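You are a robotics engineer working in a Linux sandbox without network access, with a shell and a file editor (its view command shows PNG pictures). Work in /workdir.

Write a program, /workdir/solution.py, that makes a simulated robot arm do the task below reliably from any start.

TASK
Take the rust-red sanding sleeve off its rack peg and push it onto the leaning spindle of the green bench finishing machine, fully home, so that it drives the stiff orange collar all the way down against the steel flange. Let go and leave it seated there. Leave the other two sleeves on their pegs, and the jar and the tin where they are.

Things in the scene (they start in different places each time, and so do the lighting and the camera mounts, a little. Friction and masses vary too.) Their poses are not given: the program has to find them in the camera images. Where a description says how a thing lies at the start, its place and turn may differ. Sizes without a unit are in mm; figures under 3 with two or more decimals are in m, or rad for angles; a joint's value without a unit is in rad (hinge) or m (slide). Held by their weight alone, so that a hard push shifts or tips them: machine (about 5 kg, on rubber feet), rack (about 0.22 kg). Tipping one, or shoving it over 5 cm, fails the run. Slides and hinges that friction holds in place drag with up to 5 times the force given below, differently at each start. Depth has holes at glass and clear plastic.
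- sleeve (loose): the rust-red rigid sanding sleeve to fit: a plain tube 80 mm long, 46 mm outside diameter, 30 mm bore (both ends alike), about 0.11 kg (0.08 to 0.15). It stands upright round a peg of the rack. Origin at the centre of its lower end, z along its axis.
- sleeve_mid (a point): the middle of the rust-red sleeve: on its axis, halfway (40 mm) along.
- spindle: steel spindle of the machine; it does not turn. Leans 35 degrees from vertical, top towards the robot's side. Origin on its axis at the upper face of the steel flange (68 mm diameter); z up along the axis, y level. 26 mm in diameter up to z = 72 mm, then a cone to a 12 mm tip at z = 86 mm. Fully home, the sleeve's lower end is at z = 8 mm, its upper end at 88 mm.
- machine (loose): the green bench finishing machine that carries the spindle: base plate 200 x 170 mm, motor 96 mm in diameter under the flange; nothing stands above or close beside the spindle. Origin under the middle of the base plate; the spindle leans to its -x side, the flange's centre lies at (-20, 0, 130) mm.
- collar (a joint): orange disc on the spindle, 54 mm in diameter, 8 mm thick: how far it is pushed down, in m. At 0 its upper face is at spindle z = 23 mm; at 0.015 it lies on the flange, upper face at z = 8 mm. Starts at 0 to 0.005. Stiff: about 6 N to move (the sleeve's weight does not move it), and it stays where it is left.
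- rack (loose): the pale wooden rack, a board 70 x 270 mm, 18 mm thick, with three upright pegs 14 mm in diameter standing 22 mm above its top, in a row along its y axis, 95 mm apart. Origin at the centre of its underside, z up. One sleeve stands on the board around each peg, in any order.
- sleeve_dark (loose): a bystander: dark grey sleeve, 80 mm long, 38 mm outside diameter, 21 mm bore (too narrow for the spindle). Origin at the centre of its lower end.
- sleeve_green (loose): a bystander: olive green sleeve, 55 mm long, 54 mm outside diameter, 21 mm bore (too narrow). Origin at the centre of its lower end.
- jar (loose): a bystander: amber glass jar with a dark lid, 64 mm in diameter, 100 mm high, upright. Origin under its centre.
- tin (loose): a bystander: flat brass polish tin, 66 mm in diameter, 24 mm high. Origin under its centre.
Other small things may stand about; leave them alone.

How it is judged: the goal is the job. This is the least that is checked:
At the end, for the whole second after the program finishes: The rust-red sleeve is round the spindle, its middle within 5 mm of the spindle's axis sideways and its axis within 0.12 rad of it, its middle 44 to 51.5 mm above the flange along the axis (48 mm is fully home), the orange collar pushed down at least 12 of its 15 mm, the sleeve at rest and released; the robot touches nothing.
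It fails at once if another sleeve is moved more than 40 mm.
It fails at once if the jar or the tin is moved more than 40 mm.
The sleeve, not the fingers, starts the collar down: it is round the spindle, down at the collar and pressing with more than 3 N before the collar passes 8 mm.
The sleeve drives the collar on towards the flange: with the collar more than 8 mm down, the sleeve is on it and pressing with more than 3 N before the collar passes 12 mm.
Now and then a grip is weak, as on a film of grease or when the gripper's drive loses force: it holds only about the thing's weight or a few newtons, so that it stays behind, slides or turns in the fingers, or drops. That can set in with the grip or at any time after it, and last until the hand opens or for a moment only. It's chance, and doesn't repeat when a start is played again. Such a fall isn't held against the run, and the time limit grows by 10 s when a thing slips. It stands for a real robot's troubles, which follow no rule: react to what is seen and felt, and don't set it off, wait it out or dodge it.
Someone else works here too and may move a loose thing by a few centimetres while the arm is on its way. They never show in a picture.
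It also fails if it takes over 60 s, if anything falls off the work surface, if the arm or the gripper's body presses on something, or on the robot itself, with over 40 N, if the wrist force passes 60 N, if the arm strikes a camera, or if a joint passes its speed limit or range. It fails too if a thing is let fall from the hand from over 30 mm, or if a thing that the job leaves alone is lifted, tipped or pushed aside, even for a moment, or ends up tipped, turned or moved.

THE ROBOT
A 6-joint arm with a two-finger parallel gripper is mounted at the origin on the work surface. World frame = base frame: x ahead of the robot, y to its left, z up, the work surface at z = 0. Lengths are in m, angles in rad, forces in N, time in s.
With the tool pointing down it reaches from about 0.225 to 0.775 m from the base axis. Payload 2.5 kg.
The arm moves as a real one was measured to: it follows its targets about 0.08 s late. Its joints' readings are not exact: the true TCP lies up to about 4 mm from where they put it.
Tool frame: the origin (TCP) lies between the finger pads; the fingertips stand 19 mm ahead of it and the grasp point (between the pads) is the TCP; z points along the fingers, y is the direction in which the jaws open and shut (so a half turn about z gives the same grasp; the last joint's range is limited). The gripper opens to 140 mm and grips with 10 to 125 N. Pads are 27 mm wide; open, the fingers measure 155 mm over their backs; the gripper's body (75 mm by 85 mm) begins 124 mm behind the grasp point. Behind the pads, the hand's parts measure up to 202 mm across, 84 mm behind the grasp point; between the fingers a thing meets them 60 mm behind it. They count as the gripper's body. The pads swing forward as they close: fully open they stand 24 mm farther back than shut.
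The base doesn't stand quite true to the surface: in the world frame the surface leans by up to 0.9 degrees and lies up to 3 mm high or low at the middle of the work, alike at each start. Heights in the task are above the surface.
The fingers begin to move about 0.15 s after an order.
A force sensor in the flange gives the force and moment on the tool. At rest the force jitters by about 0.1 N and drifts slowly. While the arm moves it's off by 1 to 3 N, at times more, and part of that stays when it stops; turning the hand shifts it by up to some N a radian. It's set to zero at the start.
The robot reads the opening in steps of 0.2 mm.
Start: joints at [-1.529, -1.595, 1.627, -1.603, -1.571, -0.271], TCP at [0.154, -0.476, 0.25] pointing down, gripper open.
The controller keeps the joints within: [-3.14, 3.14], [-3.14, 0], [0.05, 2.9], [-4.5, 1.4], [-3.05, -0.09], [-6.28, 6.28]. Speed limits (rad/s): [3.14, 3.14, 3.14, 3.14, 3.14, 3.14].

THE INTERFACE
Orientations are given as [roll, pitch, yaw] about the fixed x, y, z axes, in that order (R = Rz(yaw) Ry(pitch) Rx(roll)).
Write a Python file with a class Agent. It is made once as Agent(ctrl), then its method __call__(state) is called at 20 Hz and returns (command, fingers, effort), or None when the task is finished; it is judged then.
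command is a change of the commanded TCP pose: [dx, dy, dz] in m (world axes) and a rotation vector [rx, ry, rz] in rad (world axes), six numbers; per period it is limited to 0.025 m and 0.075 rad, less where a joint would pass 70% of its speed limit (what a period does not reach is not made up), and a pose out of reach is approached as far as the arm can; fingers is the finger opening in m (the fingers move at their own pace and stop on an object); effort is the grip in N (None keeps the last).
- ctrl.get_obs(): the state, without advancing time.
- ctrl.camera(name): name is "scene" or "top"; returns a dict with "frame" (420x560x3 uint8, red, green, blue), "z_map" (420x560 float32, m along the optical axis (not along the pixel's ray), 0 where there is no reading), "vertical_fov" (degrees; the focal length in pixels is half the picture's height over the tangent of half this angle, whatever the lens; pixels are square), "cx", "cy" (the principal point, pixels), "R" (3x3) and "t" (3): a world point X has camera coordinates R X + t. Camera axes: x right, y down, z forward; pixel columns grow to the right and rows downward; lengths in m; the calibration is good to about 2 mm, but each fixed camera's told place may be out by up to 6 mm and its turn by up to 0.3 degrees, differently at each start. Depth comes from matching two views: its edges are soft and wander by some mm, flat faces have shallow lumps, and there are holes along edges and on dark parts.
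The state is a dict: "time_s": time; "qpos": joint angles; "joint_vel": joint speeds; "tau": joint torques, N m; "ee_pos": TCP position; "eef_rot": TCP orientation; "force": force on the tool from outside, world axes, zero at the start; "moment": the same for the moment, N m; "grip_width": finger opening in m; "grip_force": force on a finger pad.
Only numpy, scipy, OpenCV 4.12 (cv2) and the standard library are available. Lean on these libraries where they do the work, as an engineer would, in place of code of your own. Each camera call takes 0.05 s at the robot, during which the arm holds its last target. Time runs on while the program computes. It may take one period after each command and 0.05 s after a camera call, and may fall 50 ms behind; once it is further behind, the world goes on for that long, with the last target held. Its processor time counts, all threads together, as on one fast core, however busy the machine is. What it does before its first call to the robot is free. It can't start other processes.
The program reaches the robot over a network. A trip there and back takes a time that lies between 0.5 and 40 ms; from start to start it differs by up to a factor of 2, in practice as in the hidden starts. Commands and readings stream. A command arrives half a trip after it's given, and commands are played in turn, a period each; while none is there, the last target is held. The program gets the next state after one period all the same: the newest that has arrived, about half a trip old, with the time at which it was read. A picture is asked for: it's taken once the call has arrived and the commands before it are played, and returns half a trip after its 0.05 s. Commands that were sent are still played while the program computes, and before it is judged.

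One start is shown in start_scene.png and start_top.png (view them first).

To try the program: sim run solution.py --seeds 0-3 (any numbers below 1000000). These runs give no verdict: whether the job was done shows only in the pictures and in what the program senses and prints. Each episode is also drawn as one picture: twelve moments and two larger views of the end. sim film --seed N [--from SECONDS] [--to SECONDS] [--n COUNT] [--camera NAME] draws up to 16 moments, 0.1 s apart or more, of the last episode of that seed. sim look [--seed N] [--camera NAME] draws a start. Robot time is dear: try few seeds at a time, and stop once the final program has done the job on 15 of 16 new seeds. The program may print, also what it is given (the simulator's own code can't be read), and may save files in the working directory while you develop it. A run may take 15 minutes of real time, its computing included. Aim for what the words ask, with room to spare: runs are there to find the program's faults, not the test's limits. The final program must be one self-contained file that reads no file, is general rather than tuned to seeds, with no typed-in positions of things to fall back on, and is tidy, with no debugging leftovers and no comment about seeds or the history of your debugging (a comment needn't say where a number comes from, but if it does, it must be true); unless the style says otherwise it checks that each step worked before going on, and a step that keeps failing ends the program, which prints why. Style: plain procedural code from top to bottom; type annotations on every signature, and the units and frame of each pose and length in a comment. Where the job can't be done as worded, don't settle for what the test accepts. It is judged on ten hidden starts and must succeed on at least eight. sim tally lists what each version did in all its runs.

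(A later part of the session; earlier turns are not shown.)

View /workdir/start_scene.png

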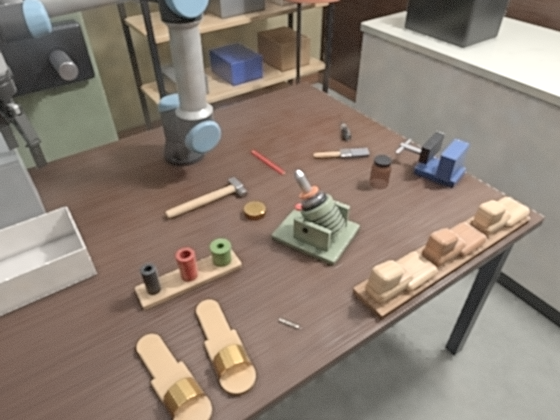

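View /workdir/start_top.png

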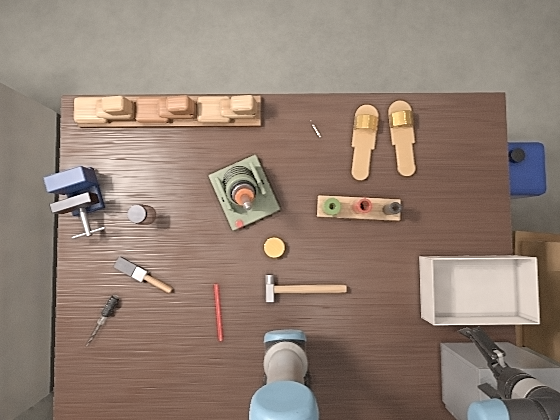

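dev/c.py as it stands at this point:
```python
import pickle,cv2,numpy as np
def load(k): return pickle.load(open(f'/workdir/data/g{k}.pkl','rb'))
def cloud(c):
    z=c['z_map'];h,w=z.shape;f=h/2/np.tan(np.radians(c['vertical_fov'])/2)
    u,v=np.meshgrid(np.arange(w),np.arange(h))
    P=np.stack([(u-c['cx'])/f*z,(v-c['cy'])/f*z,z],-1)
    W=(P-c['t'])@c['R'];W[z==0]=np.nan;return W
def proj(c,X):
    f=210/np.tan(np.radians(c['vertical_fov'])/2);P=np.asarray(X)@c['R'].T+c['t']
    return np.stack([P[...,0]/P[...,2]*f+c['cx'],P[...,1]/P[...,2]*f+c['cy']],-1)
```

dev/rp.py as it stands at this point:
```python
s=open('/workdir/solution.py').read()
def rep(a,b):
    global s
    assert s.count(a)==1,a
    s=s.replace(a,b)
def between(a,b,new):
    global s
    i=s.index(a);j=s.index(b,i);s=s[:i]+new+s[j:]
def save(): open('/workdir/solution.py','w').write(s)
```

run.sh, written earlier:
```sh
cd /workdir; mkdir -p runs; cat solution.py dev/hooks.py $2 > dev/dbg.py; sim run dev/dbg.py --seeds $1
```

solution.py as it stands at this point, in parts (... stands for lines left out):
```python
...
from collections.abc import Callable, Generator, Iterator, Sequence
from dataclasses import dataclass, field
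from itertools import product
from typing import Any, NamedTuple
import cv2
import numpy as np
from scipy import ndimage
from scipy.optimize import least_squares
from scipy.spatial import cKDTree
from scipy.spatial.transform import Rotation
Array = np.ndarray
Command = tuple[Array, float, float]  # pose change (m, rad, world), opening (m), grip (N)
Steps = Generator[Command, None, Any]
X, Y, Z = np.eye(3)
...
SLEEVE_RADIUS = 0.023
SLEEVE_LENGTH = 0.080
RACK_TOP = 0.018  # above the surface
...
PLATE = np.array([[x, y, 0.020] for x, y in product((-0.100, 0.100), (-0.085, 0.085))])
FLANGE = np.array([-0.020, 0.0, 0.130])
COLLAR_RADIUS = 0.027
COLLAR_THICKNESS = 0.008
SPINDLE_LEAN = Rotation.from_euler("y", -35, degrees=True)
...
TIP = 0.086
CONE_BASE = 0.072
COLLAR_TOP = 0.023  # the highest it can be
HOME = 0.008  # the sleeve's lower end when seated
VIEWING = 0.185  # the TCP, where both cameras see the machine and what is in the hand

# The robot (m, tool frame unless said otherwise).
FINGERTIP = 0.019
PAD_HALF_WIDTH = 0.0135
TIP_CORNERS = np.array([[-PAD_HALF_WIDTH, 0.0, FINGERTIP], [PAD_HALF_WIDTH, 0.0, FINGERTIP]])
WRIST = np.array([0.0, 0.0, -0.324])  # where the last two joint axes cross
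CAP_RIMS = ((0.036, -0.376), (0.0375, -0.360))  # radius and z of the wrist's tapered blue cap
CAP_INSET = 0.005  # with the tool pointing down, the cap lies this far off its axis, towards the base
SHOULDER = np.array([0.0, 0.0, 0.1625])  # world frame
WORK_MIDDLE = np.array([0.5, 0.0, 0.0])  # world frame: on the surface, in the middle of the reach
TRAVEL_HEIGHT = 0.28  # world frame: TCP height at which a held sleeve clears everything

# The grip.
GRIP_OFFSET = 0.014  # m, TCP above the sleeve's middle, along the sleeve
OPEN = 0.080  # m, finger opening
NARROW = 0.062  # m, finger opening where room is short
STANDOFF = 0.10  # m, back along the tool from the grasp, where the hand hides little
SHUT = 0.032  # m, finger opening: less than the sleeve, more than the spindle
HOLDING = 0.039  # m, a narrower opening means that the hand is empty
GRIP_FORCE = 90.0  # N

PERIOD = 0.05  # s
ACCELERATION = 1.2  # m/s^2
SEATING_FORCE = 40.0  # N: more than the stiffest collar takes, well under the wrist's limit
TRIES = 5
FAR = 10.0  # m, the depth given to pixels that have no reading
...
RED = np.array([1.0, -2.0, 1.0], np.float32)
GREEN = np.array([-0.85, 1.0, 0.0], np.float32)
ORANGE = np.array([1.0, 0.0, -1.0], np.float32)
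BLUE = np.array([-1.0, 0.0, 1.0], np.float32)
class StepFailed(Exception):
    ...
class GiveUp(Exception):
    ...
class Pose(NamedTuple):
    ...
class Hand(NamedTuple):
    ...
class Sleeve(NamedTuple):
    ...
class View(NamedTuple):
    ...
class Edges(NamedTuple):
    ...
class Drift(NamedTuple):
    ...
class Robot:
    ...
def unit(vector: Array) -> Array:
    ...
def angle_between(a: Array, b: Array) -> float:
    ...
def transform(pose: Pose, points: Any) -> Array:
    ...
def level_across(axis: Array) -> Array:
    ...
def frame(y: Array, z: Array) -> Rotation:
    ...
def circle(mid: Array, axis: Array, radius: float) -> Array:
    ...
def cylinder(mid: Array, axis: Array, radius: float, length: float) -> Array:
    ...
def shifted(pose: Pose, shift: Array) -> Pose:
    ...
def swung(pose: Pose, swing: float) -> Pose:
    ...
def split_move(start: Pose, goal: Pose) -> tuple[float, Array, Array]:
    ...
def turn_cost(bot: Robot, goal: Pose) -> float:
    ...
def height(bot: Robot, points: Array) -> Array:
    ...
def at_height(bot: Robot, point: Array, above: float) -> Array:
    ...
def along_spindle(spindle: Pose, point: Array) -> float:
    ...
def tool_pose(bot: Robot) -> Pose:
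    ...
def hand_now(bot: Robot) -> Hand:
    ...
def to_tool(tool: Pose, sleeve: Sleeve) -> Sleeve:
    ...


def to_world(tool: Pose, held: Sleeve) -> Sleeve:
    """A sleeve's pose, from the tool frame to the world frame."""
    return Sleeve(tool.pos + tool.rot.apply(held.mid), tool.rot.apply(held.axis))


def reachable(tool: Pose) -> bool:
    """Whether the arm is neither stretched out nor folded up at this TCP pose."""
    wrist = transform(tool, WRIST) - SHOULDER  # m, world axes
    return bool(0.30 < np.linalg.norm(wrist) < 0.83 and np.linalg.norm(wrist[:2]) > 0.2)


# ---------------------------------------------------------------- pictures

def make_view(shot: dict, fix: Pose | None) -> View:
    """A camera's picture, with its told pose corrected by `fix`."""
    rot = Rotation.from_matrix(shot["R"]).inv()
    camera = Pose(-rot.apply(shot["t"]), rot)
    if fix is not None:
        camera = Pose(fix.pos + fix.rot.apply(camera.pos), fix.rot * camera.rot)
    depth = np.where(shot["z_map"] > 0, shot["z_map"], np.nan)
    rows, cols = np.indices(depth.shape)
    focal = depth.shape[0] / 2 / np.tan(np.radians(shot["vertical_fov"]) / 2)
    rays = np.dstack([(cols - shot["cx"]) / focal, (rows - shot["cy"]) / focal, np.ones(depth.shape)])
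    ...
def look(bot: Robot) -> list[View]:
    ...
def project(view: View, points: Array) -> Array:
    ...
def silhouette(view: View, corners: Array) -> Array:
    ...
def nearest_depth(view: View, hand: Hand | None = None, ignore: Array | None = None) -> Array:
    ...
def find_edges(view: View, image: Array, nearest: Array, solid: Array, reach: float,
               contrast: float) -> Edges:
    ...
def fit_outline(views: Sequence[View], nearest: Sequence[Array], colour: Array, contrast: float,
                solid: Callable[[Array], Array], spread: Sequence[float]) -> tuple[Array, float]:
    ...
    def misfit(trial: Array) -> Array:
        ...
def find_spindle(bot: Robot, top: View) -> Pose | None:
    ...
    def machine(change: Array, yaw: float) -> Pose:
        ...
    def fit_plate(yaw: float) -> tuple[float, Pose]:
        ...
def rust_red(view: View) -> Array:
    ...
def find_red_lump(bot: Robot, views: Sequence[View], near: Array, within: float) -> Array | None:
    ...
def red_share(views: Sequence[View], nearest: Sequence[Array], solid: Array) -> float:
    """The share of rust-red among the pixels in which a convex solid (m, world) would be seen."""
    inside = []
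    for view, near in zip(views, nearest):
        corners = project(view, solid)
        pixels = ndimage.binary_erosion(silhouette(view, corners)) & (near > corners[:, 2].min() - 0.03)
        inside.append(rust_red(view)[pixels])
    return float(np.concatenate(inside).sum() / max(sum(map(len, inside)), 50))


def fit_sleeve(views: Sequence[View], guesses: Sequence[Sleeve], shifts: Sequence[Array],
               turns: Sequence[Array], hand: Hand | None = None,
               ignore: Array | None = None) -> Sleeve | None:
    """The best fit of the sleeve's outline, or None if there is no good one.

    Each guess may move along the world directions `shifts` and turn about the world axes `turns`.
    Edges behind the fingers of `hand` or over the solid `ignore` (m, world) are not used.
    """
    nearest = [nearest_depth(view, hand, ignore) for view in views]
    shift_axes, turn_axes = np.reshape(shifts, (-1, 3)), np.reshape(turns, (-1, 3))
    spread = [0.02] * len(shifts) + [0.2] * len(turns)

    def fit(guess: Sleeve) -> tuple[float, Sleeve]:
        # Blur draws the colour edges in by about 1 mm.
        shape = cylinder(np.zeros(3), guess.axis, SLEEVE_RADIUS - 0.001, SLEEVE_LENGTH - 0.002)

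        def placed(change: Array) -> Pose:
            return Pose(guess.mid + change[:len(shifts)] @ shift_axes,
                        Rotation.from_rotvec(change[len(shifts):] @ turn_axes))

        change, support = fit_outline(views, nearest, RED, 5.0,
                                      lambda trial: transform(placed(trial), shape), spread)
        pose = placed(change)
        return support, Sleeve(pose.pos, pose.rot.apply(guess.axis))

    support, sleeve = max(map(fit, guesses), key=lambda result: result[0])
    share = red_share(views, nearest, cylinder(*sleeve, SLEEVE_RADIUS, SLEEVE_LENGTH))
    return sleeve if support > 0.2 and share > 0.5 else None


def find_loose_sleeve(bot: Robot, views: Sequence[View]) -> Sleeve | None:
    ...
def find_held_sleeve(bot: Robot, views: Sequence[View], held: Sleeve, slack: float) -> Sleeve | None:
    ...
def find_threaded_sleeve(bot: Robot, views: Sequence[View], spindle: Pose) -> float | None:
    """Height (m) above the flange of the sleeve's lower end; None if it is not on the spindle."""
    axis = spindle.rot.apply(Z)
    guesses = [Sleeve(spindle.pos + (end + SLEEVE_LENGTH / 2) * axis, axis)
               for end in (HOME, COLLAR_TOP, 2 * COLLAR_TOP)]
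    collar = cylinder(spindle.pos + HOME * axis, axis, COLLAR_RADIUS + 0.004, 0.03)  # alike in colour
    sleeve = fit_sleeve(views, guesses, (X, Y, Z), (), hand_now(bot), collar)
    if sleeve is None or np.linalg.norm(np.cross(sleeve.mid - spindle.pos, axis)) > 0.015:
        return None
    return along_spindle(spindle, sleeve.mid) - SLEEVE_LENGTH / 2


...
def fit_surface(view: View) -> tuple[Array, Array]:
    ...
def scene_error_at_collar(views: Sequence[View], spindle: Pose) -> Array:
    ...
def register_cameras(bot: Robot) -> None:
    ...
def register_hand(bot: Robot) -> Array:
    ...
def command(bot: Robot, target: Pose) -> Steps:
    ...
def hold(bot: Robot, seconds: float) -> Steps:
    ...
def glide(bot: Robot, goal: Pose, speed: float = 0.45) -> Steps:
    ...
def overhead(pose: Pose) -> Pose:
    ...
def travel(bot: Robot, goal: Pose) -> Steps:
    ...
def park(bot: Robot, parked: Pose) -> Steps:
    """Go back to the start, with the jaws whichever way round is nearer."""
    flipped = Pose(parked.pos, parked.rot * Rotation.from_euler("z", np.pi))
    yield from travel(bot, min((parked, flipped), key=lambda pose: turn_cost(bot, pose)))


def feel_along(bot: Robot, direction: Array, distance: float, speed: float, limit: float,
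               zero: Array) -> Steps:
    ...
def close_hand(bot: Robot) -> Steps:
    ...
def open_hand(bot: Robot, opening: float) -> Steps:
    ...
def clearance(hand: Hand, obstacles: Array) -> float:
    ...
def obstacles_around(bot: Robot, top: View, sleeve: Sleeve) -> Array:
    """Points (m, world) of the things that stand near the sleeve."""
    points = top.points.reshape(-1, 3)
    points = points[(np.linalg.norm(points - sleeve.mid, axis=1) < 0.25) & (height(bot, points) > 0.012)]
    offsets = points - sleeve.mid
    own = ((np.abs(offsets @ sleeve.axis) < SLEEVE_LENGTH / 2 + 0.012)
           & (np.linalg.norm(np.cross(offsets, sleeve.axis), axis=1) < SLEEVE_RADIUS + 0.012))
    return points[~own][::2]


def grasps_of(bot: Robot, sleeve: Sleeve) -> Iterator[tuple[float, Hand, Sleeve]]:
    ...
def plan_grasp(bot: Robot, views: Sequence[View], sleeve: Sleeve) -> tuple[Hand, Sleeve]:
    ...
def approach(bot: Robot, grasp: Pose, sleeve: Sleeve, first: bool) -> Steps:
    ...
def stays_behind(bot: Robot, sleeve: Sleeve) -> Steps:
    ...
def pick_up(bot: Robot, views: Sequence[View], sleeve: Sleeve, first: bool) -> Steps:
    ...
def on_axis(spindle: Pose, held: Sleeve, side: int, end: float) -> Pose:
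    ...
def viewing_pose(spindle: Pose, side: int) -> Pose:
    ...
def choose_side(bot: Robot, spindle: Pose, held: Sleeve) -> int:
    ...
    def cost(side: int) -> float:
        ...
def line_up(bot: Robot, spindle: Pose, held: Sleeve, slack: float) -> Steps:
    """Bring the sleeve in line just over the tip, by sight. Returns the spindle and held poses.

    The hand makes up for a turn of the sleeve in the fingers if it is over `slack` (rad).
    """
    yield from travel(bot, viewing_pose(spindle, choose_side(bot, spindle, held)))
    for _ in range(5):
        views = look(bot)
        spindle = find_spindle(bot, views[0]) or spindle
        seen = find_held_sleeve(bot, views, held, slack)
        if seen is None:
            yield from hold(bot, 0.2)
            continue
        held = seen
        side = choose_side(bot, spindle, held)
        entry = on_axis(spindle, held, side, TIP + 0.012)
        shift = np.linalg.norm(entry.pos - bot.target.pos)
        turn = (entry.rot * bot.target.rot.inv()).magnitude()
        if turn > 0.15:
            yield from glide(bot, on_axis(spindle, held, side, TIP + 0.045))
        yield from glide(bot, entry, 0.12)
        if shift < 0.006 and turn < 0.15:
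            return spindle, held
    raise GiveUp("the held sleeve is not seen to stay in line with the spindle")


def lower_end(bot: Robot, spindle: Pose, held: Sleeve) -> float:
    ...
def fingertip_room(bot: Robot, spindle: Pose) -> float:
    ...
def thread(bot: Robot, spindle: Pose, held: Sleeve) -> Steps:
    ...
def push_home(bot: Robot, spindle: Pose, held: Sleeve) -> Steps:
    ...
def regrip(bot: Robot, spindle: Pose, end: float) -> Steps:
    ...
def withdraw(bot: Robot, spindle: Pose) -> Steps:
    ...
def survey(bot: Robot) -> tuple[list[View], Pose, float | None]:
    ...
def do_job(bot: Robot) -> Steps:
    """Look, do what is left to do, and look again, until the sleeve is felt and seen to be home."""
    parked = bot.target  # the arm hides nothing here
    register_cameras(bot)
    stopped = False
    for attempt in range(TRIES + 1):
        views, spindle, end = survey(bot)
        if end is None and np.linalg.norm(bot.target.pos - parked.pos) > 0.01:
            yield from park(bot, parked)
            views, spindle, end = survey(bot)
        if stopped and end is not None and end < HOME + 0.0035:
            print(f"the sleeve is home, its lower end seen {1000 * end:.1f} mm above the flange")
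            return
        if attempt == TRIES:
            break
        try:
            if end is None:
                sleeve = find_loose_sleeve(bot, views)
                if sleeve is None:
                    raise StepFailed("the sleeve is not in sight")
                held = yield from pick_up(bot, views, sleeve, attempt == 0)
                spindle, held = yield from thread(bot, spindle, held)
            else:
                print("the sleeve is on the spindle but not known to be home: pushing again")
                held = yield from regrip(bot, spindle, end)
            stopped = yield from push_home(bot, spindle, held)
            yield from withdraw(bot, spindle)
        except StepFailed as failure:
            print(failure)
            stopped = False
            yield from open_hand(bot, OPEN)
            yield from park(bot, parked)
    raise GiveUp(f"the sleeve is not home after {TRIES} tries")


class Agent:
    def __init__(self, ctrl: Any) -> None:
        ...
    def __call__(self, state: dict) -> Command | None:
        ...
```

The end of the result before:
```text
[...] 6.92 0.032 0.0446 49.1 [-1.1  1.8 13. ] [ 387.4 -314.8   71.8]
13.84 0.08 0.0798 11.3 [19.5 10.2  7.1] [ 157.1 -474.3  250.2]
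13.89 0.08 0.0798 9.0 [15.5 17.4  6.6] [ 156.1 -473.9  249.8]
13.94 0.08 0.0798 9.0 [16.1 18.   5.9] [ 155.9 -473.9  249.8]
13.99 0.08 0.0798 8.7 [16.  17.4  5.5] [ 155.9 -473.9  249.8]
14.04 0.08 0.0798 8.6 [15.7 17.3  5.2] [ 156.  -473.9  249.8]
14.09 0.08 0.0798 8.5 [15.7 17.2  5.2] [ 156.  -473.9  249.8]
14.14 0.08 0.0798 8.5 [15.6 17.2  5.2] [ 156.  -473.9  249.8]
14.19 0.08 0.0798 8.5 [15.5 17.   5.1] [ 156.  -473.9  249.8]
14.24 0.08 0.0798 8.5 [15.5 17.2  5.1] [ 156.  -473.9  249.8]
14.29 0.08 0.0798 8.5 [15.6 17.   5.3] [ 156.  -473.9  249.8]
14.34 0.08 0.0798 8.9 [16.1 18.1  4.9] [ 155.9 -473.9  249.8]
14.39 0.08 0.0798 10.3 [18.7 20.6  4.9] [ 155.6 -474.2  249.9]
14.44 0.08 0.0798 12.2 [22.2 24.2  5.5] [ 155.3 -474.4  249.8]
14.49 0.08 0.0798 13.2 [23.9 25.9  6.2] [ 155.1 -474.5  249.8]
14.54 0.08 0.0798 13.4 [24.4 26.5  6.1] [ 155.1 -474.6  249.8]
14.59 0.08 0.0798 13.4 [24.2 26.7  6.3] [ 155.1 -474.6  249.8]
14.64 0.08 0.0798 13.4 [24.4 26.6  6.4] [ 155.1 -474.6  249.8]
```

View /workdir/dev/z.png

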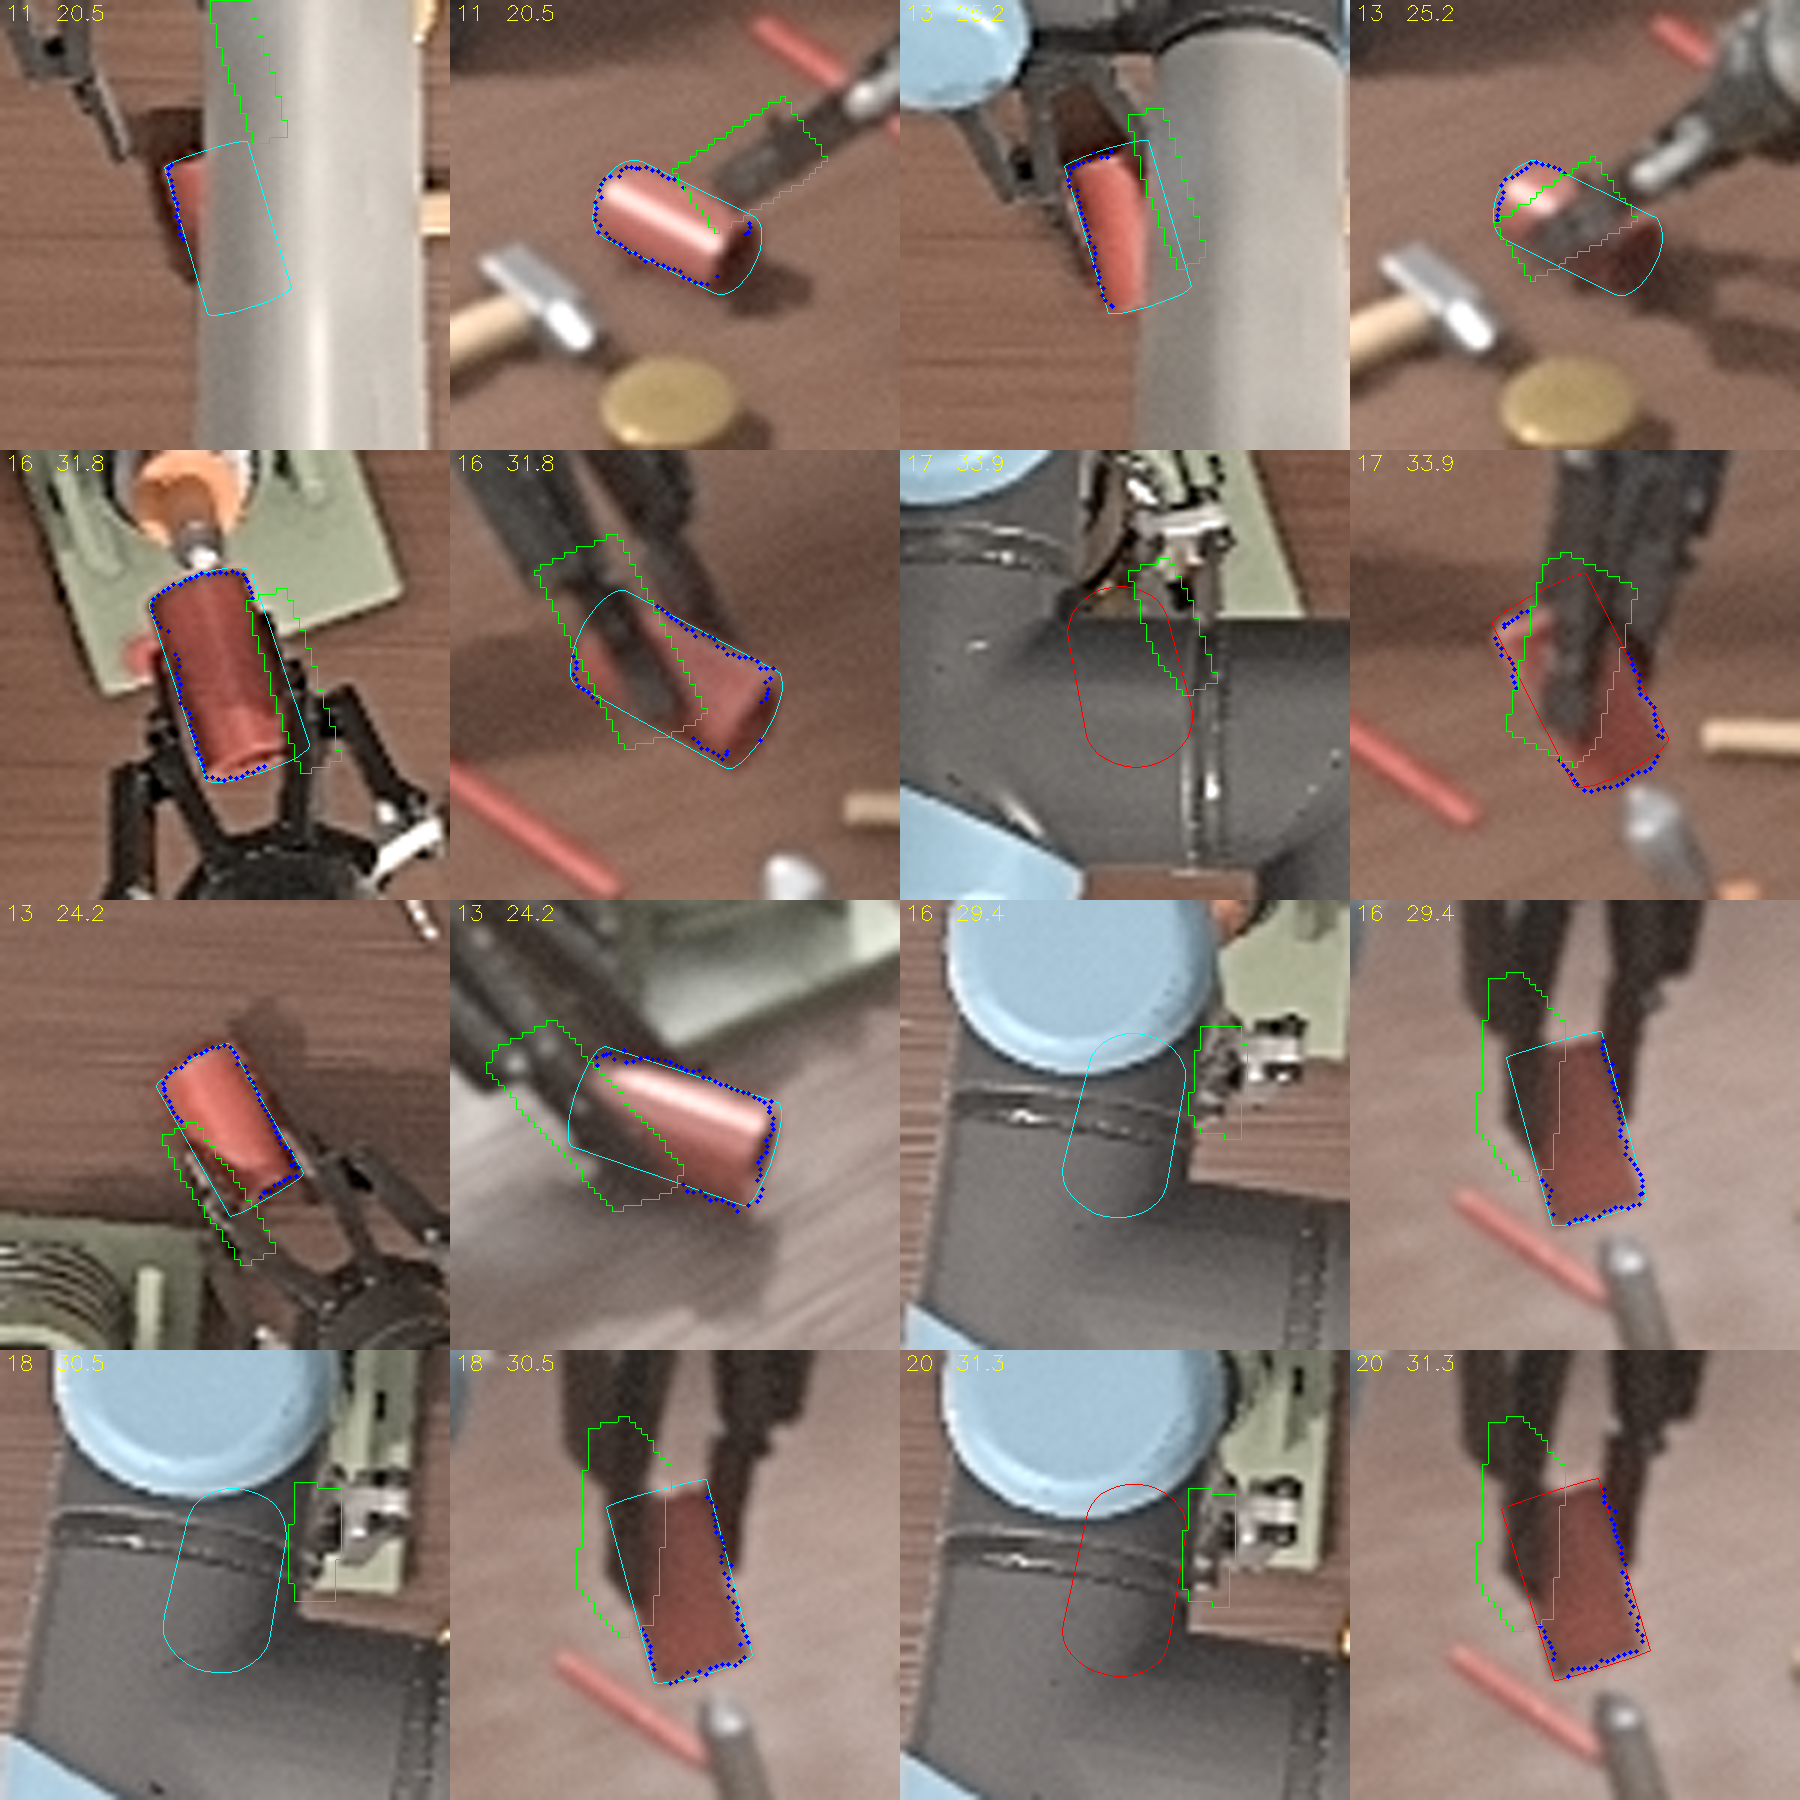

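```bash
cd /workdir/dev; cat > t8.py <<'E'
from c import *
import glob
np.set_printoptions(precision=1,suppress=True,linewidth=200)
T=[]
for k in (0,3):
    d=load(k);H=np.full((300,360),-.02)
    for n in('top','scene'):
        P=cloud(d[n][0]).reshape(-1,3);P=P[np.isfinite(P[:,0])&(P[:,2]<.34)]
        i=((1.0-P[:,0])/.005).astype(int);j=((.9-P[:,1])/.005).astype(int);m=(i>=0)&(i<300)&(j>=0)&(j<360);np.maximum.at(H,(i[m],j[m]),P[m,2])
    im=cv2.applyColorMap(np.clip((H+.02)/.36*255,0,255).astype(np.uint8),cv2.COLORMAP_TURBO);im=cv2.resize(im,None,fx=2.5,fy=2.5,interpolation=0)
    cv2.circle(im,(int((.9+.476)*500),int((1-.154)*500)),3,(255,255,255),-1);T.append(im)
    print(H[150:200:4,262:310:3]*1e3)
cv2.imwrite('z.png',np.hstack(T))
for f in glob.glob('../runs/*.pkl'):
    log,_=pickle.load(open(f,'rb'));print(f,max(np.linalg.norm(s['force']) for s,_,_ in log[:30]),max(s['grip_force'] for s,_,_ in log[:30]))
E
python3 t8.py; cd ..; sim film --seed 11 --from 13 --to 14.5 --n 4
```

View /workdir/dev/z.png

```text
[[  5.9   8.2 326.4 333.6  37.9  13.5   6.1   7.2  12.1   7.2   8.8  12.2  12.6  12.3   7.4   9.3]
 [  4.8   8.5 338.5 325.  232.1   7.7   9.6   5.9  10.8  10.9   7.6  15.1  11.7   8.3   6.8   6.8]
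 [  7.5   5.5 337.7 335.9  78.1  79.2  64.9  49.9  75.8  79.9 101.3  80.7  76.6  66.1  42.6  39.5]
 [ 10.    6.6   8.9 249.4  92.7  90.6  84.5  92.7  93.9  91.5  91.7  91.   92.8  96.6  68.9  28.4]
 [  9.7  14.9  78.1  82.2   2.1  82.3   2.7  82.6  27.1 -20.  -20.  -20.   83.7  84.9 -20.  -20. ]
 [ 10.2   8.2   8.5   3.4   5.3   6.5   5.    2.4   0.5   8.7 -20.  329.2 -20.  -20.  -20.  -20. ]
 [ -1.2   8.4   2.9  12.1   0.8   5.2 238.7 258.  200.2 157.  110.2  52.8  59.3 233.5 249.4 231. ]
 [  3.4   4.8   6.2   5.2   5.1   4.3 246.1 243.8 242.4 242.  204.7 157.7 122.2  73.7 -20.  275.3]
 [  7.9   6.9  33.8   7.9   7.1 295.6 247.5 273.3 250.8 -20.  -20.  -20.  -20.  -20.  -20.  -20. ]
 [  4.8   2.6   5.6   5.8   5.5 330.4 265.  246.  247.2 -20.  -20.  -20.  -20.  -20.  -20.  -20. ]
 [  6.3   7.4   0.6  -0.8  -0.4 224.8 239.5 251.8 246.  -20.  -20.  -20.  -20.  -20.  -20.  -20. ]
 [  7.2   6.    4.7   4.1   2.8   3.9 225.8 253.4 245.  -20.  -20.  -20.  -20.  -20.  -20.  -20. ]
 [  7.9   5.1   4.4   7.5   3.4 286.1 134.7 -20.  244.5 -20.  -20.  -20.  -20.  -20.  -20.  -20. ]]
[[  6.    8.5  91.  335.4   2.1   9.4   6.7  12.   18.1  16.2  13.6   9.7   5.    6.6   8.2   8.6]
 [ 13.6  12.  335.4 302.9  40.5 329.    8.7  10.7  15.1  14.1   7.8  13.1   7.   11.   14.   11.3]
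 [ 10.9   7.1 324.1 336.3  83.7  83.9  66.4  31.9  52.2  87.6 125.5  95.8  69.2  31.3  85.9  71.4]
 [  6.7   6.1 254.8  81.3 -20.   55.5 -20.   85.6 306.9  84.1 -20.  -20.   79.7 -20.   80.7 -20. ]
 [  4.5   6.6 335.    5.1   7.4   8.5  10.5  18.8  15.3  23.1 -20.   70.9  66.6  72.7  70.3  22.8]
 [  9.1   8.5 214.7   4.    8.9   8.   12.8  11.5   7.7 131.1  45.8 -20.  -20.   59.2 -20.  -20. ]
 [  4.2   8.4 314.4   9.3   6.    5.7  52.9 276.1 228.5 199.5 177.  161.4  51.2 282.4 234.6 217.1]
 [  9.2   9.    3.7   6.9 -20.   11.  245.1 245.6 263.5 235.4 233.7 -20.   70.   83.7 -20.  -20. ]
 [  4.9   3.  177.3   9.5   6.5 334.  328.2 254.7 259.5 238.8 -20.  -20.  -20.  -20.  -20.  -20. ]
 [  5.9   5.1 319.1  12.5  13.6  14.9 259.9 245.7 -20.  233.7 -20.  -20.  -20.  -20.  -20.  -20. ]
 [  7.    9.1  15.4  10.5 280.7   9.9 237.4 237.3 235.  232.7 -20.  -20.  -20.  -20.  -20.  -20. ]
 [  7.7  11.3  11.5   9.1   9.7   9.1 169.5 245.2 235.5 233.6 -20.  -20.  -20.  -20.  -20.  -20. ]
 [  6.4  11.7 131.    6.5   9.3  13.3 157.8 246.9 235.6 233.6 -20.  -20.  -20.  -20.  -20.  -20. ]]
../runs/2188892.pkl 3.186954695431457 0.0
../runs/2188971.pkl 2.035686938556973 0.0
../runs/2188324.pkl 0.0 0.0
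../runs/2188381.pkl 0.0 0.0
../runs/2188261.pkl 4.840308827509914 0.0
../runs/2188642.pkl 3.0180083700158584 0.0
picture: /workdir/pics/part_2_11.png
```

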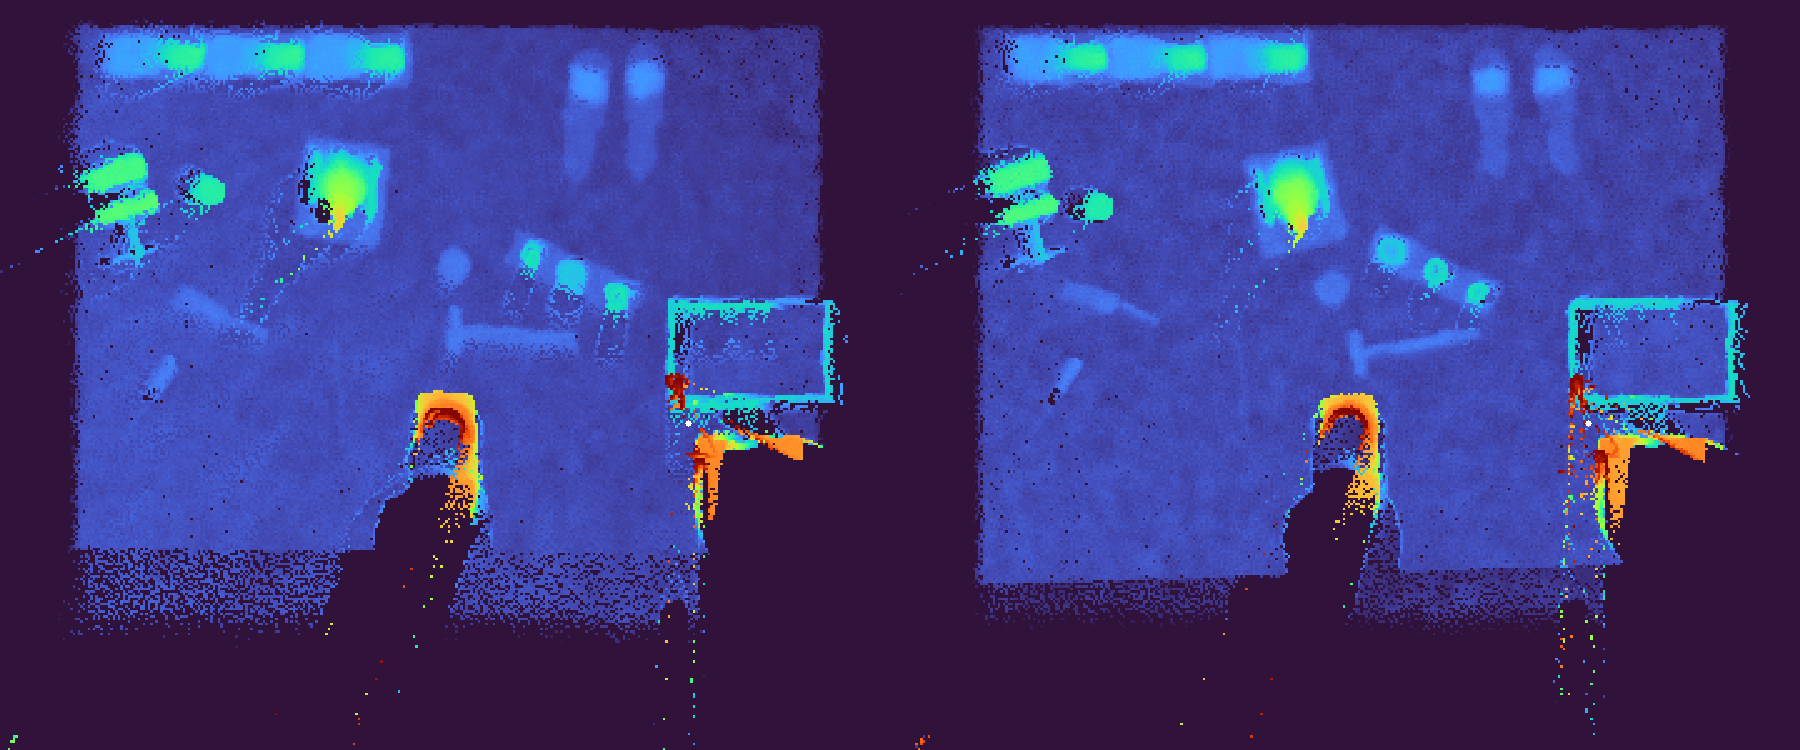

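```bash
cd /workdir/dev; cat > ed6.py <<'E'
from rp import *
import rp
between("def reachable(","# -----",'''def reachable(tool: Pose) -> bool:
    """Whether the arm is neither stretched out nor folded up at this TCP pose."""
    wrist = transform(tool, WRIST) - SHOULDER  # m, world axes
    radius = np.linalg.norm(wrist[:2])
    if min(radius, np.linalg.norm(tool.pos[:2])) < 0.19:
        return False
    swing = np.arctan2(wrist[1], wrist[0]) - np.arcsin(WRIST_ASIDE / radius)
    aside = np.array([-np.sin(swing), np.cos(swing), 0.0])
    forearm_end = wrist - WRIST_ASIDE * aside - WRIST_LINK * unit(np.cross(tool.rot.apply(Z), aside))
    return bool(0.21 < np.linalg.norm(forearm_end) < 0.81)


''')
rep("CAP_RIMS =","WRIST_ASIDE = 0.133  # from the plane of the arm to WRIST\nWRIST_LINK = 0.100  # from the fourth joint's axis to WRIST\nCAP_RIMS =")
rep("SHUT = 0.032","SHUT = 0.030");rep("HOLDING = 0.039","HOLDING = 0.037")
rep("        inside.append(rust_red(view)[pixels])","        inside.append(rust_red(view)[pixels & (near < FAR)])")
rep("support > 0.2 and","support > 0.12 and")
rep('''    points = points[(np.linalg.norm(points - sleeve.mid, axis=1) < 0.25) & (height(bot, points) > 0.012)]
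''','''    points = points[(np.linalg.norm(points - sleeve.mid, axis=1) < 0.25) & (height(bot, points) > 0.012)]
    points = points[(np.linalg.norm(points[:, :2], axis=1) > 0.2) | (points[:, 2] < 0.08)]  # not the arm
''')
rep('''    sleeve = fit_sleeve(views, guesses, (X, Y, Z), (), hand_now(bot), collar)
    if sleeve is None or np.linalg.norm(np.cross(sleeve.mid - spindle.pos, axis)) > 0.015:
        return None
    return along_spindle(spindle, sleeve.mid) - SLEEVE_LENGTH / 2
''','''    sleeve = fit_sleeve(views, guesses, (axis,), (), hand_now(bot), collar)
    return None if sleeve is None else along_spindle(spindle, sleeve.mid) - SLEEVE_LENGTH / 2
''')
rep('''        turn = (entry.rot * bot.target.rot.inv()).magnitude()
        if turn > 0.15:
''','''        turn = (entry.rot * bot.target.rot.inv()).magnitude()
        hidden = angle_between(entry.rot.apply(Z), -Z) < 0.45  # the arm will be under the top camera
        if turn > 0.15:
''')
rep("if shift < 0.006 and turn < 0.15:","if hidden or (shift < 0.006 and turn < 0.15):")
rep('''    parked = bot.target  # the arm hides nothing here
''','''    parked = shifted(bot.target, 0.06 * Z)  # here the arm hides nothing and the fingers are free to move
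    yield from glide(bot, parked)
''')
rep('''"""Go back to the start, with''','''"""Go to `parked`, with''')
save()
E
python3 ed6.py; rm ../runs/*;  bash run.sh 17-17 | grep -v -e drawn;  bash run.sh 8-11 dev/inj_drop.py | grep -v "^      [0-9]\.[0-9]"
```

```text
seed 17: ran (25.92 s, 0.36 s of it while the program computed)
  peaks (forces smoothed over 0.04 s; joint_speed as a share of its limit): {'wrist_N': 43.87, 'joint_speed': 0.49}
  printed:
      0.7  fit [-9.4  7.7  0.1] 1.00 1.00 s0.95
      0.7  fit [ 3.2 -0.6 -0. ] 0.96 0.96 s0.93
      0.7 find_spindle P[612.3  15.3 129.8] [  0.4 -34.9   4.9] 0.97 0.26
      0.7 scene_error_at_collar [ 2.2 -0.2  0. ] 0.86 0.88
      0.7 find_spindle P[612.3  15.3 129.8] [  0.4 -34.9   4.9] 0.97 0.26
      0.7  fit None 0.06 0.06 0.03 s0.00
      0.7 find_threaded_sleeve None 
      0.7 find_loose_sleeve S[ 588.  -384.    55.6] ax[  0.3  -0.5 100. ] 0.99 0.64 0.98 0.39 0.59 s0.94
      0.7 plan_grasp P[ 588.  -384.    69.6] [ 179.8    0.2 -105. ] open 0.08 S[ 588.  -384.    55.6] ax[  0.3  -0.5 100. ] 
      4.4 register_hand [  5.4 -11.7  -0. ] 0.60
      4.4  fit [-0.1 -0.2  0. ] 0.82 0.82 s0.93
      5.5  fit [-0.2 -0.1  0. ] 0.76 0.76 s0.91
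      7.4  feel 10.0 went 10.0 side 0.0 Fa 0.5 Fl 0.8 False 
      8.3  fit [ 1.5 -0.7  0. ] 0.54 s0.93
      9.2  fit [ 0.   0.  11.9] 0.55 0.55 s0.90
     12.6 find_spindle P[616.9   3.5 129.7] [  0.4 -34.9   4.9] 0.87 0.48
     12.6 find_held_sleeve S[-1.9 -4.1 12.3] ax[   0.   -0. -100.] 0.74 0.73 0.74 0.47 s0.97 0.73 s0.97
     13.6 find_spindle P[616.8   3.6 129.7] [  0.4 -34.9   4.9] 0.84 0.48
     13.6 find_held_sleeve S[-2.3 -3.8 11.9] ax[   0.   -0. -100.] 0.68 0.68 0.67 0.62 s0.98 0.66 s0.98
     16.2  feel 30.0 went 30.0 side 0.0 Fa 0.9 Fl 1.2 False 
     17.8  feel 39.0 went 39.0 side 0.0 Fa 0.5 Fl 1.3 False 
     18.0  fit [-10.1  -1.   14.6] 0.48 0.49 0.49 s0.96
     18.0 find_threaded_sleeve 25.8 
     21.9  feel 33.0 went 23.5 side 0.5 Fa 43.0 Fl 11.4 True [ 0  0  1  0  0 11 12 11 12 12 12 12 12 11 38  0]
     24.4 find_spindle P[617.6   3.6 129.7] [  0.4 -34.9   4.9] 0.97 0.25
     24.4  fit [ 0.5  0.  -0.7] 0.55 0.55 0.54 s0.96
     24.4 find_threaded_sleeve 7.2 
    the sleeve is home, its lower end seen 7.2 mm above the flange
     24.4 saved /workdir/runs/2190406.pkl
1 run
seed 8: ran (49.59 s, 0.45 s of it while the program computed)
  peaks (forces smoothed over 0.04 s; joint_speed as a share of its limit): {'wrist_N': 56.76, 'joint_speed': 0.6}
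  printed:
     11.5 INJECT drop at [574.1 -81.2 280.5]
     11.7 GRIPFORCE 11.317043233422055 0.04508
    the sleeve slipped out of the hand
     12.1 GRIPFORCE 0.0 0.03036
     15.3 find_spindle P[613.8 151.  130.1] [  0.2 -34.9  20.5] 0.99 0.27
     15.3  fit None 0.14 0.14 0.00 s0.00
     15.3 find_threaded_sleeve None 
     15.3  fit [0.6 1.8 0. ] 0.42 0.51 0.92 0.92 0.95 s0.98 0.99 s1.00
     15.3 find_loose_sleeve S[576.3 -27.2  22.8] ax[14.9 98.9  0.2] 
     15.3 plan_grasp P[576.  -29.1  36. ] [180.   30.1 -98.6] open 0.08 S[576.3 -27.2  22.8] ax[-14.9 -98.9  -0.2] 
     19.2  fit [-0.5 -0.4  0. ] 0.84 0.84 s0.99
     20.0  fit [-0. -0.  0.] 0.80 0.80 s0.99
     23.0  feel 30.0 went 30.0 side 0.0 Fa 0.6 Fl 1.1 False 
     23.9  fit [1.9 0.3 0. ] 0.47 s0.97
     24.7  fit [ 0.   0.  11.7] 0.46 0.46 s0.99
     27.9 find_spindle P[613.5 150.9 130.1] [  0.2 -34.9  20.5] 0.89 0.47
     27.9 find_held_sleeve S[ 3.9  0.7 12.4] ax[ 86.6   0.  -50. ] 0.56 0.56 0.56 0.56 s0.98 0.56 s0.98
     32.5  feel 30.0 went 30.0 side 0.2 Fa 7.7 Fl 6.3 False 
     34.3  feel 39.0 went 39.0 side 1.3 Fa 2.2 Fl 7.0 False 
     34.5  fit [-11.   -4.2  16.9] 0.37 0.37 0.37 s0.97
     34.5 find_threaded_sleeve 28.6 
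     38.2  feel 22.6 went 22.6 side 0.0 Fa 23.2 Fl 4.7 False [ 0  0  0  5 12 12 12 11 12 12 12 11 12 11 23]
     41.8 find_spindle P[613.5 150.9 130.1] [  0.2 -34.9  20.4] 0.95 0.28
     41.8  fit [-0.5 -0.2  0.8] 0.55 0.55 0.55 s0.97
     41.8 find_threaded_sleeve 9.0 
    the sleeve is on the spindle but not known to be home: pushing again
     45.6  feel 13.0 went 2.4 side 0.6 Fa 42.0 Fl 9.7 True [ 0 30 40]
     48.0 find_spindle P[613.5 150.9 130.1] [  0.2 -34.9  20.4] 0.94 0.28
     48.0  fit [-0.7 -0.3  1.1] 0.57 0.57 0.57 s0.96
     48.0 find_threaded_sleeve 9.3 
    the sleeve is home, its lower end seen 9.3 mm above the flange
     48.0 saved /workdir/runs/2191287.pkl
seed 9: ran (48.09 s, 0.53 s of it while the program computed)
  peaks (forces smoothed over 0.04 s; joint_speed as a share of its limit): {'wrist_N': 41.37, 'joint_speed': 0.57}
  printed:
     12.6 INJECT drop at [497.7 125.9 282.4]
     12.8 GRIPFORCE 11.549752618976928 0.045540000000000004
     13.2 find_spindle P[553.4 195.8 131.1] [  0.5 -35.   20. ] 0.92 0.48
     13.2 find_held_sleeve None 0.06 s0.01
    the sleeve slipped out of the hand
     13.4 GRIPFORCE 0.0 0.0299
     16.8 find_spindle P[553.6 196.  131.1] [  0.5 -35.   19.9] 0.97 0.46
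     16.8  fit None 0.09 0.09 0.00 s0.00
     16.8 find_threaded_sleeve None 
     16.8  fit [ 1.4 -0.1  0. ] 0.56 0.95 0.81 0.33 0.51 s0.93 0.96 s0.86
     16.8 find_loose_sleeve S[323.  159.1  24.6] ax[99.9 -4.3 -0.3] 
     16.8 plan_grasp P[337.  158.6  31.7] [-180.   -30.2  177.6] open 0.08 S[323.  159.1  24.6] ax[99.9 -4.3 -0.3] 
     21.1  fit [-1.  -1.2  0. ] 0.82 0.81 s0.91
     22.0  fit [ 0.  -0.4  0. ] 0.68 0.68 s0.92
     24.9  feel 30.0 went 30.0 side 0.0 Fa 0.7 Fl 1.1 False 
     25.9  fit [-0.2  7.6  0. ] 0.32 s0.92
     26.7  fit [ 0.   0.  10.2] 0.30 0.30 s0.92
     32.0 find_spindle P[553.5 196.  131.1] [  0.5 -35.   19.9] 0.87 0.19
     32.0 find_held_sleeve S[10.  -7.7 12.1] ax[-86.6  -0.  -50. ] 0.56 0.51 0.55 0.40 s0.91 0.57 s0.90
     36.5  feel 30.0 went 30.0 side 0.0 Fa 0.5 Fl 1.2 False 
     38.1  feel 39.0 went 39.0 side 0.0 Fa 0.5 Fl 1.0 False 
     38.3  fit [-12.5  -4.8  19.2] 0.33 0.33 0.31 s0.98
     38.3 find_threaded_sleeve 31.4 
     42.9  feel 33.0 went 25.0 side 0.7 Fa 41.5 Fl 6.2 True [ 0  0  0  0  0  6 12 12 12 12 12 12 12 12 25 33 38 41]
     46.5 find_spindle P[553.5 195.9 131.1] [  0.5 -35.   19.9] 0.95 0.46
     46.5  fit [-1.1 -0.4  1.6] 0.51 0.51 0.51 s0.97
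     46.5 find_threaded_sleeve 10.0 
    the sleeve is home, its lower end seen 10.0 mm above the flange
     46.5 saved /workdir/runs/2191257.pkl
seed 10: ran (50.28 s, 0.38 s of it while the program computed)
  peaks (forces smoothed over 0.04 s; joint_speed as a share of its limit): {'wrist_N': 58.46, 'joint_speed': 0.55}
  printed:
     11.3 INJECT drop at [ 463.1 -125.4  280.7]
     11.5 GRIPFORCE 47.975455282616025 0.0437
    the sleeve slipped out of the hand
     11.9 GRIPFORCE 0.0 0.030590000000000003
     14.9 find_spindle P[511.6  93.8 130.6] [  0.5 -34.8  -3.4] 0.47 0.98
     14.9  fit None 0.04 0.06 0.04 s0.00
     14.9 find_threaded_sleeve None 
     14.9  fit [-0.1 -0.2  0. ] 0.57 0.64 0.92 0.92 0.89 s0.93 1.00 s0.99
     14.9 find_loose_sleeve S[513.3 -72.9  22.4] ax[15.7 98.8  0.6] 
     14.9 plan_grasp P[513.6 -70.9  29.7] [-180.    29.6   81. ] open 0.08 S[513.3 -72.9  22.4] ax[15.7 98.8  0.6] 
     18.8  fit [-0.2  0.4  0. ] 0.90 0.90 s0.95
     19.7  fit [0.4 0.5 0. ] 0.77 0.78 s0.97
     22.6  feel 30.0 went 30.0 side 0.0 Fa 0.1 Fl 0.9 False 
     23.6  fit [-2.   1.5  0. ] 0.47 s0.96
     23.8 GRIPFORCE 22.561562822938868 0.04531
     24.4  fit [ 0.  0. 14.] 0.54 0.54 s0.97
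     28.4 find_spindle P[511.5  93.8 130.6] [  0.5 -34.8  -3.4] 0.47 0.90
     28.4 find_held_sleeve S[-0.9  4.6  6.8] ax[ 86.6   0.  -50. ] 0.60 0.60 0.61 0.56 s0.95 0.61 s0.94
     33.0  feel 30.0 went 30.0 side 0.0 Fa 0.6 Fl 1.0 False 
     34.5  feel 39.0 went 39.0 side 0.0 Fa 1.1 Fl 2.9 False 
     34.8  fit [-13.4   0.6  19.3] 0.21 0.21 0.21 s0.96
     34.8 find_threaded_sleeve 31.5 
     36.4 GRIPFORCE 91.96195860358785 0.040940000000000004
     38.8  feel 23.9 went 23.9 side 0.4 Fa 36.1 Fl 6.7 False [ 0  0  0  0  3  3 13 13 13 13 13 12 12 12 27 35]
     42.5 find_spindle P[511.5  93.8 130.6] [  0.5 -34.8  -3.4] 0.47 0.96
     42.5  fit [-0.2  0.   0.4] 0.51 0.50 0.51 s0.93
     42.5 find_threaded_sleeve 8.4 
    the sleeve is on the spindle but not known to be home: pushing again
     46.4  feel 12.4 went 2.3 side 0.8 Fa 43.8 Fl 11.4 True [ 0 38 41]
     48.8 find_spindle P[511.9  93.9 130.6] [  0.5 -34.8  -3.4] 0.26 0.96
     48.8  fit [-0.3  0.   0.4] 0.50 0.50 0.50 s0.93
     48.8 find_threaded_sleeve 8.5 
    the sleeve is home, its lower end seen 8.5 mm above the flange
     48.8 saved /workdir/runs/2191361.pkl
seed 11: ran (41.79 s, 0.47 s of it while the program computed)
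  peaks (forces smoothed over 0.04 s; joint_speed as a share of its limit): {'wrist_N': 44.84, 'joint_speed': 0.42}
  printed:
     10.8 INJECT drop at [ 415.9 -236.3  280.4]
     11.1 GRIPFORCE 0.0 0.05152
    the sleeve slipped out of the hand
     11.4 GRIPFORCE 0.0 0.030590000000000003
     14.1 find_spindle P[486.   68.1 130.3] [  0.1 -34.5  -7.4] 0.27 0.96
     14.1  fit None 0.11 0.07 0.07 s0.14
     14.1 find_threaded_sleeve None 
     14.1  fit [0.6 0.7 0. ] 0.42 0.96 0.96 0.49 0.97 s0.94 1.00 s1.00
     14.1 find_loose_sleeve S[ 533.1 -107.6   22.4] ax[-99.9  -3.4   0.8] 
     14.1 plan_grasp P[ 519.1 -108.1   35.7] [180.  -29.5   1.9] open 0.062 S[ 533.1 -107.6   22.4] ax[-99.9  -3.4   0.8] 
     17.6  fit [-0.1 -0.5  0. ] 0.94 0.94 s0.97
     18.5  fit [0.  0.1 0. ] 0.91 0.90 s0.98
     21.6  feel 30.0 went 30.0 side 0.0 Fa 1.3 Fl 1.4 False 
     22.5  fit [1.4 0.1 0. ] 0.65 s0.97
     23.3  fit [ 0.   0.  13.6] 0.69 0.70 s0.96
     26.3 find_spindle P[485.9  68.  130.3] [  0.1 -34.5  -7.4] 0.28 0.89
     26.3 find_held_sleeve S[ 3.8 -1.8 18.6] ax[-86.6  -0.  -50. ] 0.72 0.71 0.72 0.72 s0.99 0.72 s0.99
     30.9  feel 30.0 went 30.0 side 0.1 Fa 4.6 Fl 4.8 False 
     32.5  feel 39.0 went 39.0 side 1.1 Fa 1.4 Fl 6.6 False 
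     32.7  fit [-12.4   1.6  18.2] 0.24 0.24 0.25 s0.96
     32.7 find_threaded_sleeve 30.1 
     36.6  feel 32.3 went 21.1 side 1.2 Fa 41.5 Fl 9.1 True [ 0  0 -1  7  7  7  8  7  7  7  7 24 33 38 41]
     40.2 find_spindle P[485.9  68.1 130.3] [  0.1 -34.5  -7.4] 0.47 0.94
     40.2  fit [-1.   0.1  1.5] 0.51 0.51 0.51 s0.96
     40.2 find_threaded_sleeve 9.8 
    the sleeve is home, its lower end seen 9.8 mm above the flange
     40.2 saved /workdir/runs/2191172.pkl
seed 8 drawn, picture: /workdir/pics/film_47_8.png
seed 9 drawn, picture: /workdir/pics/film_47_9.png
seed 10 drawn, picture: /workdir/pics/film_47_10.png
seed 11 drawn, picture: /workdir/pics/film_47_11.png
4 run
```

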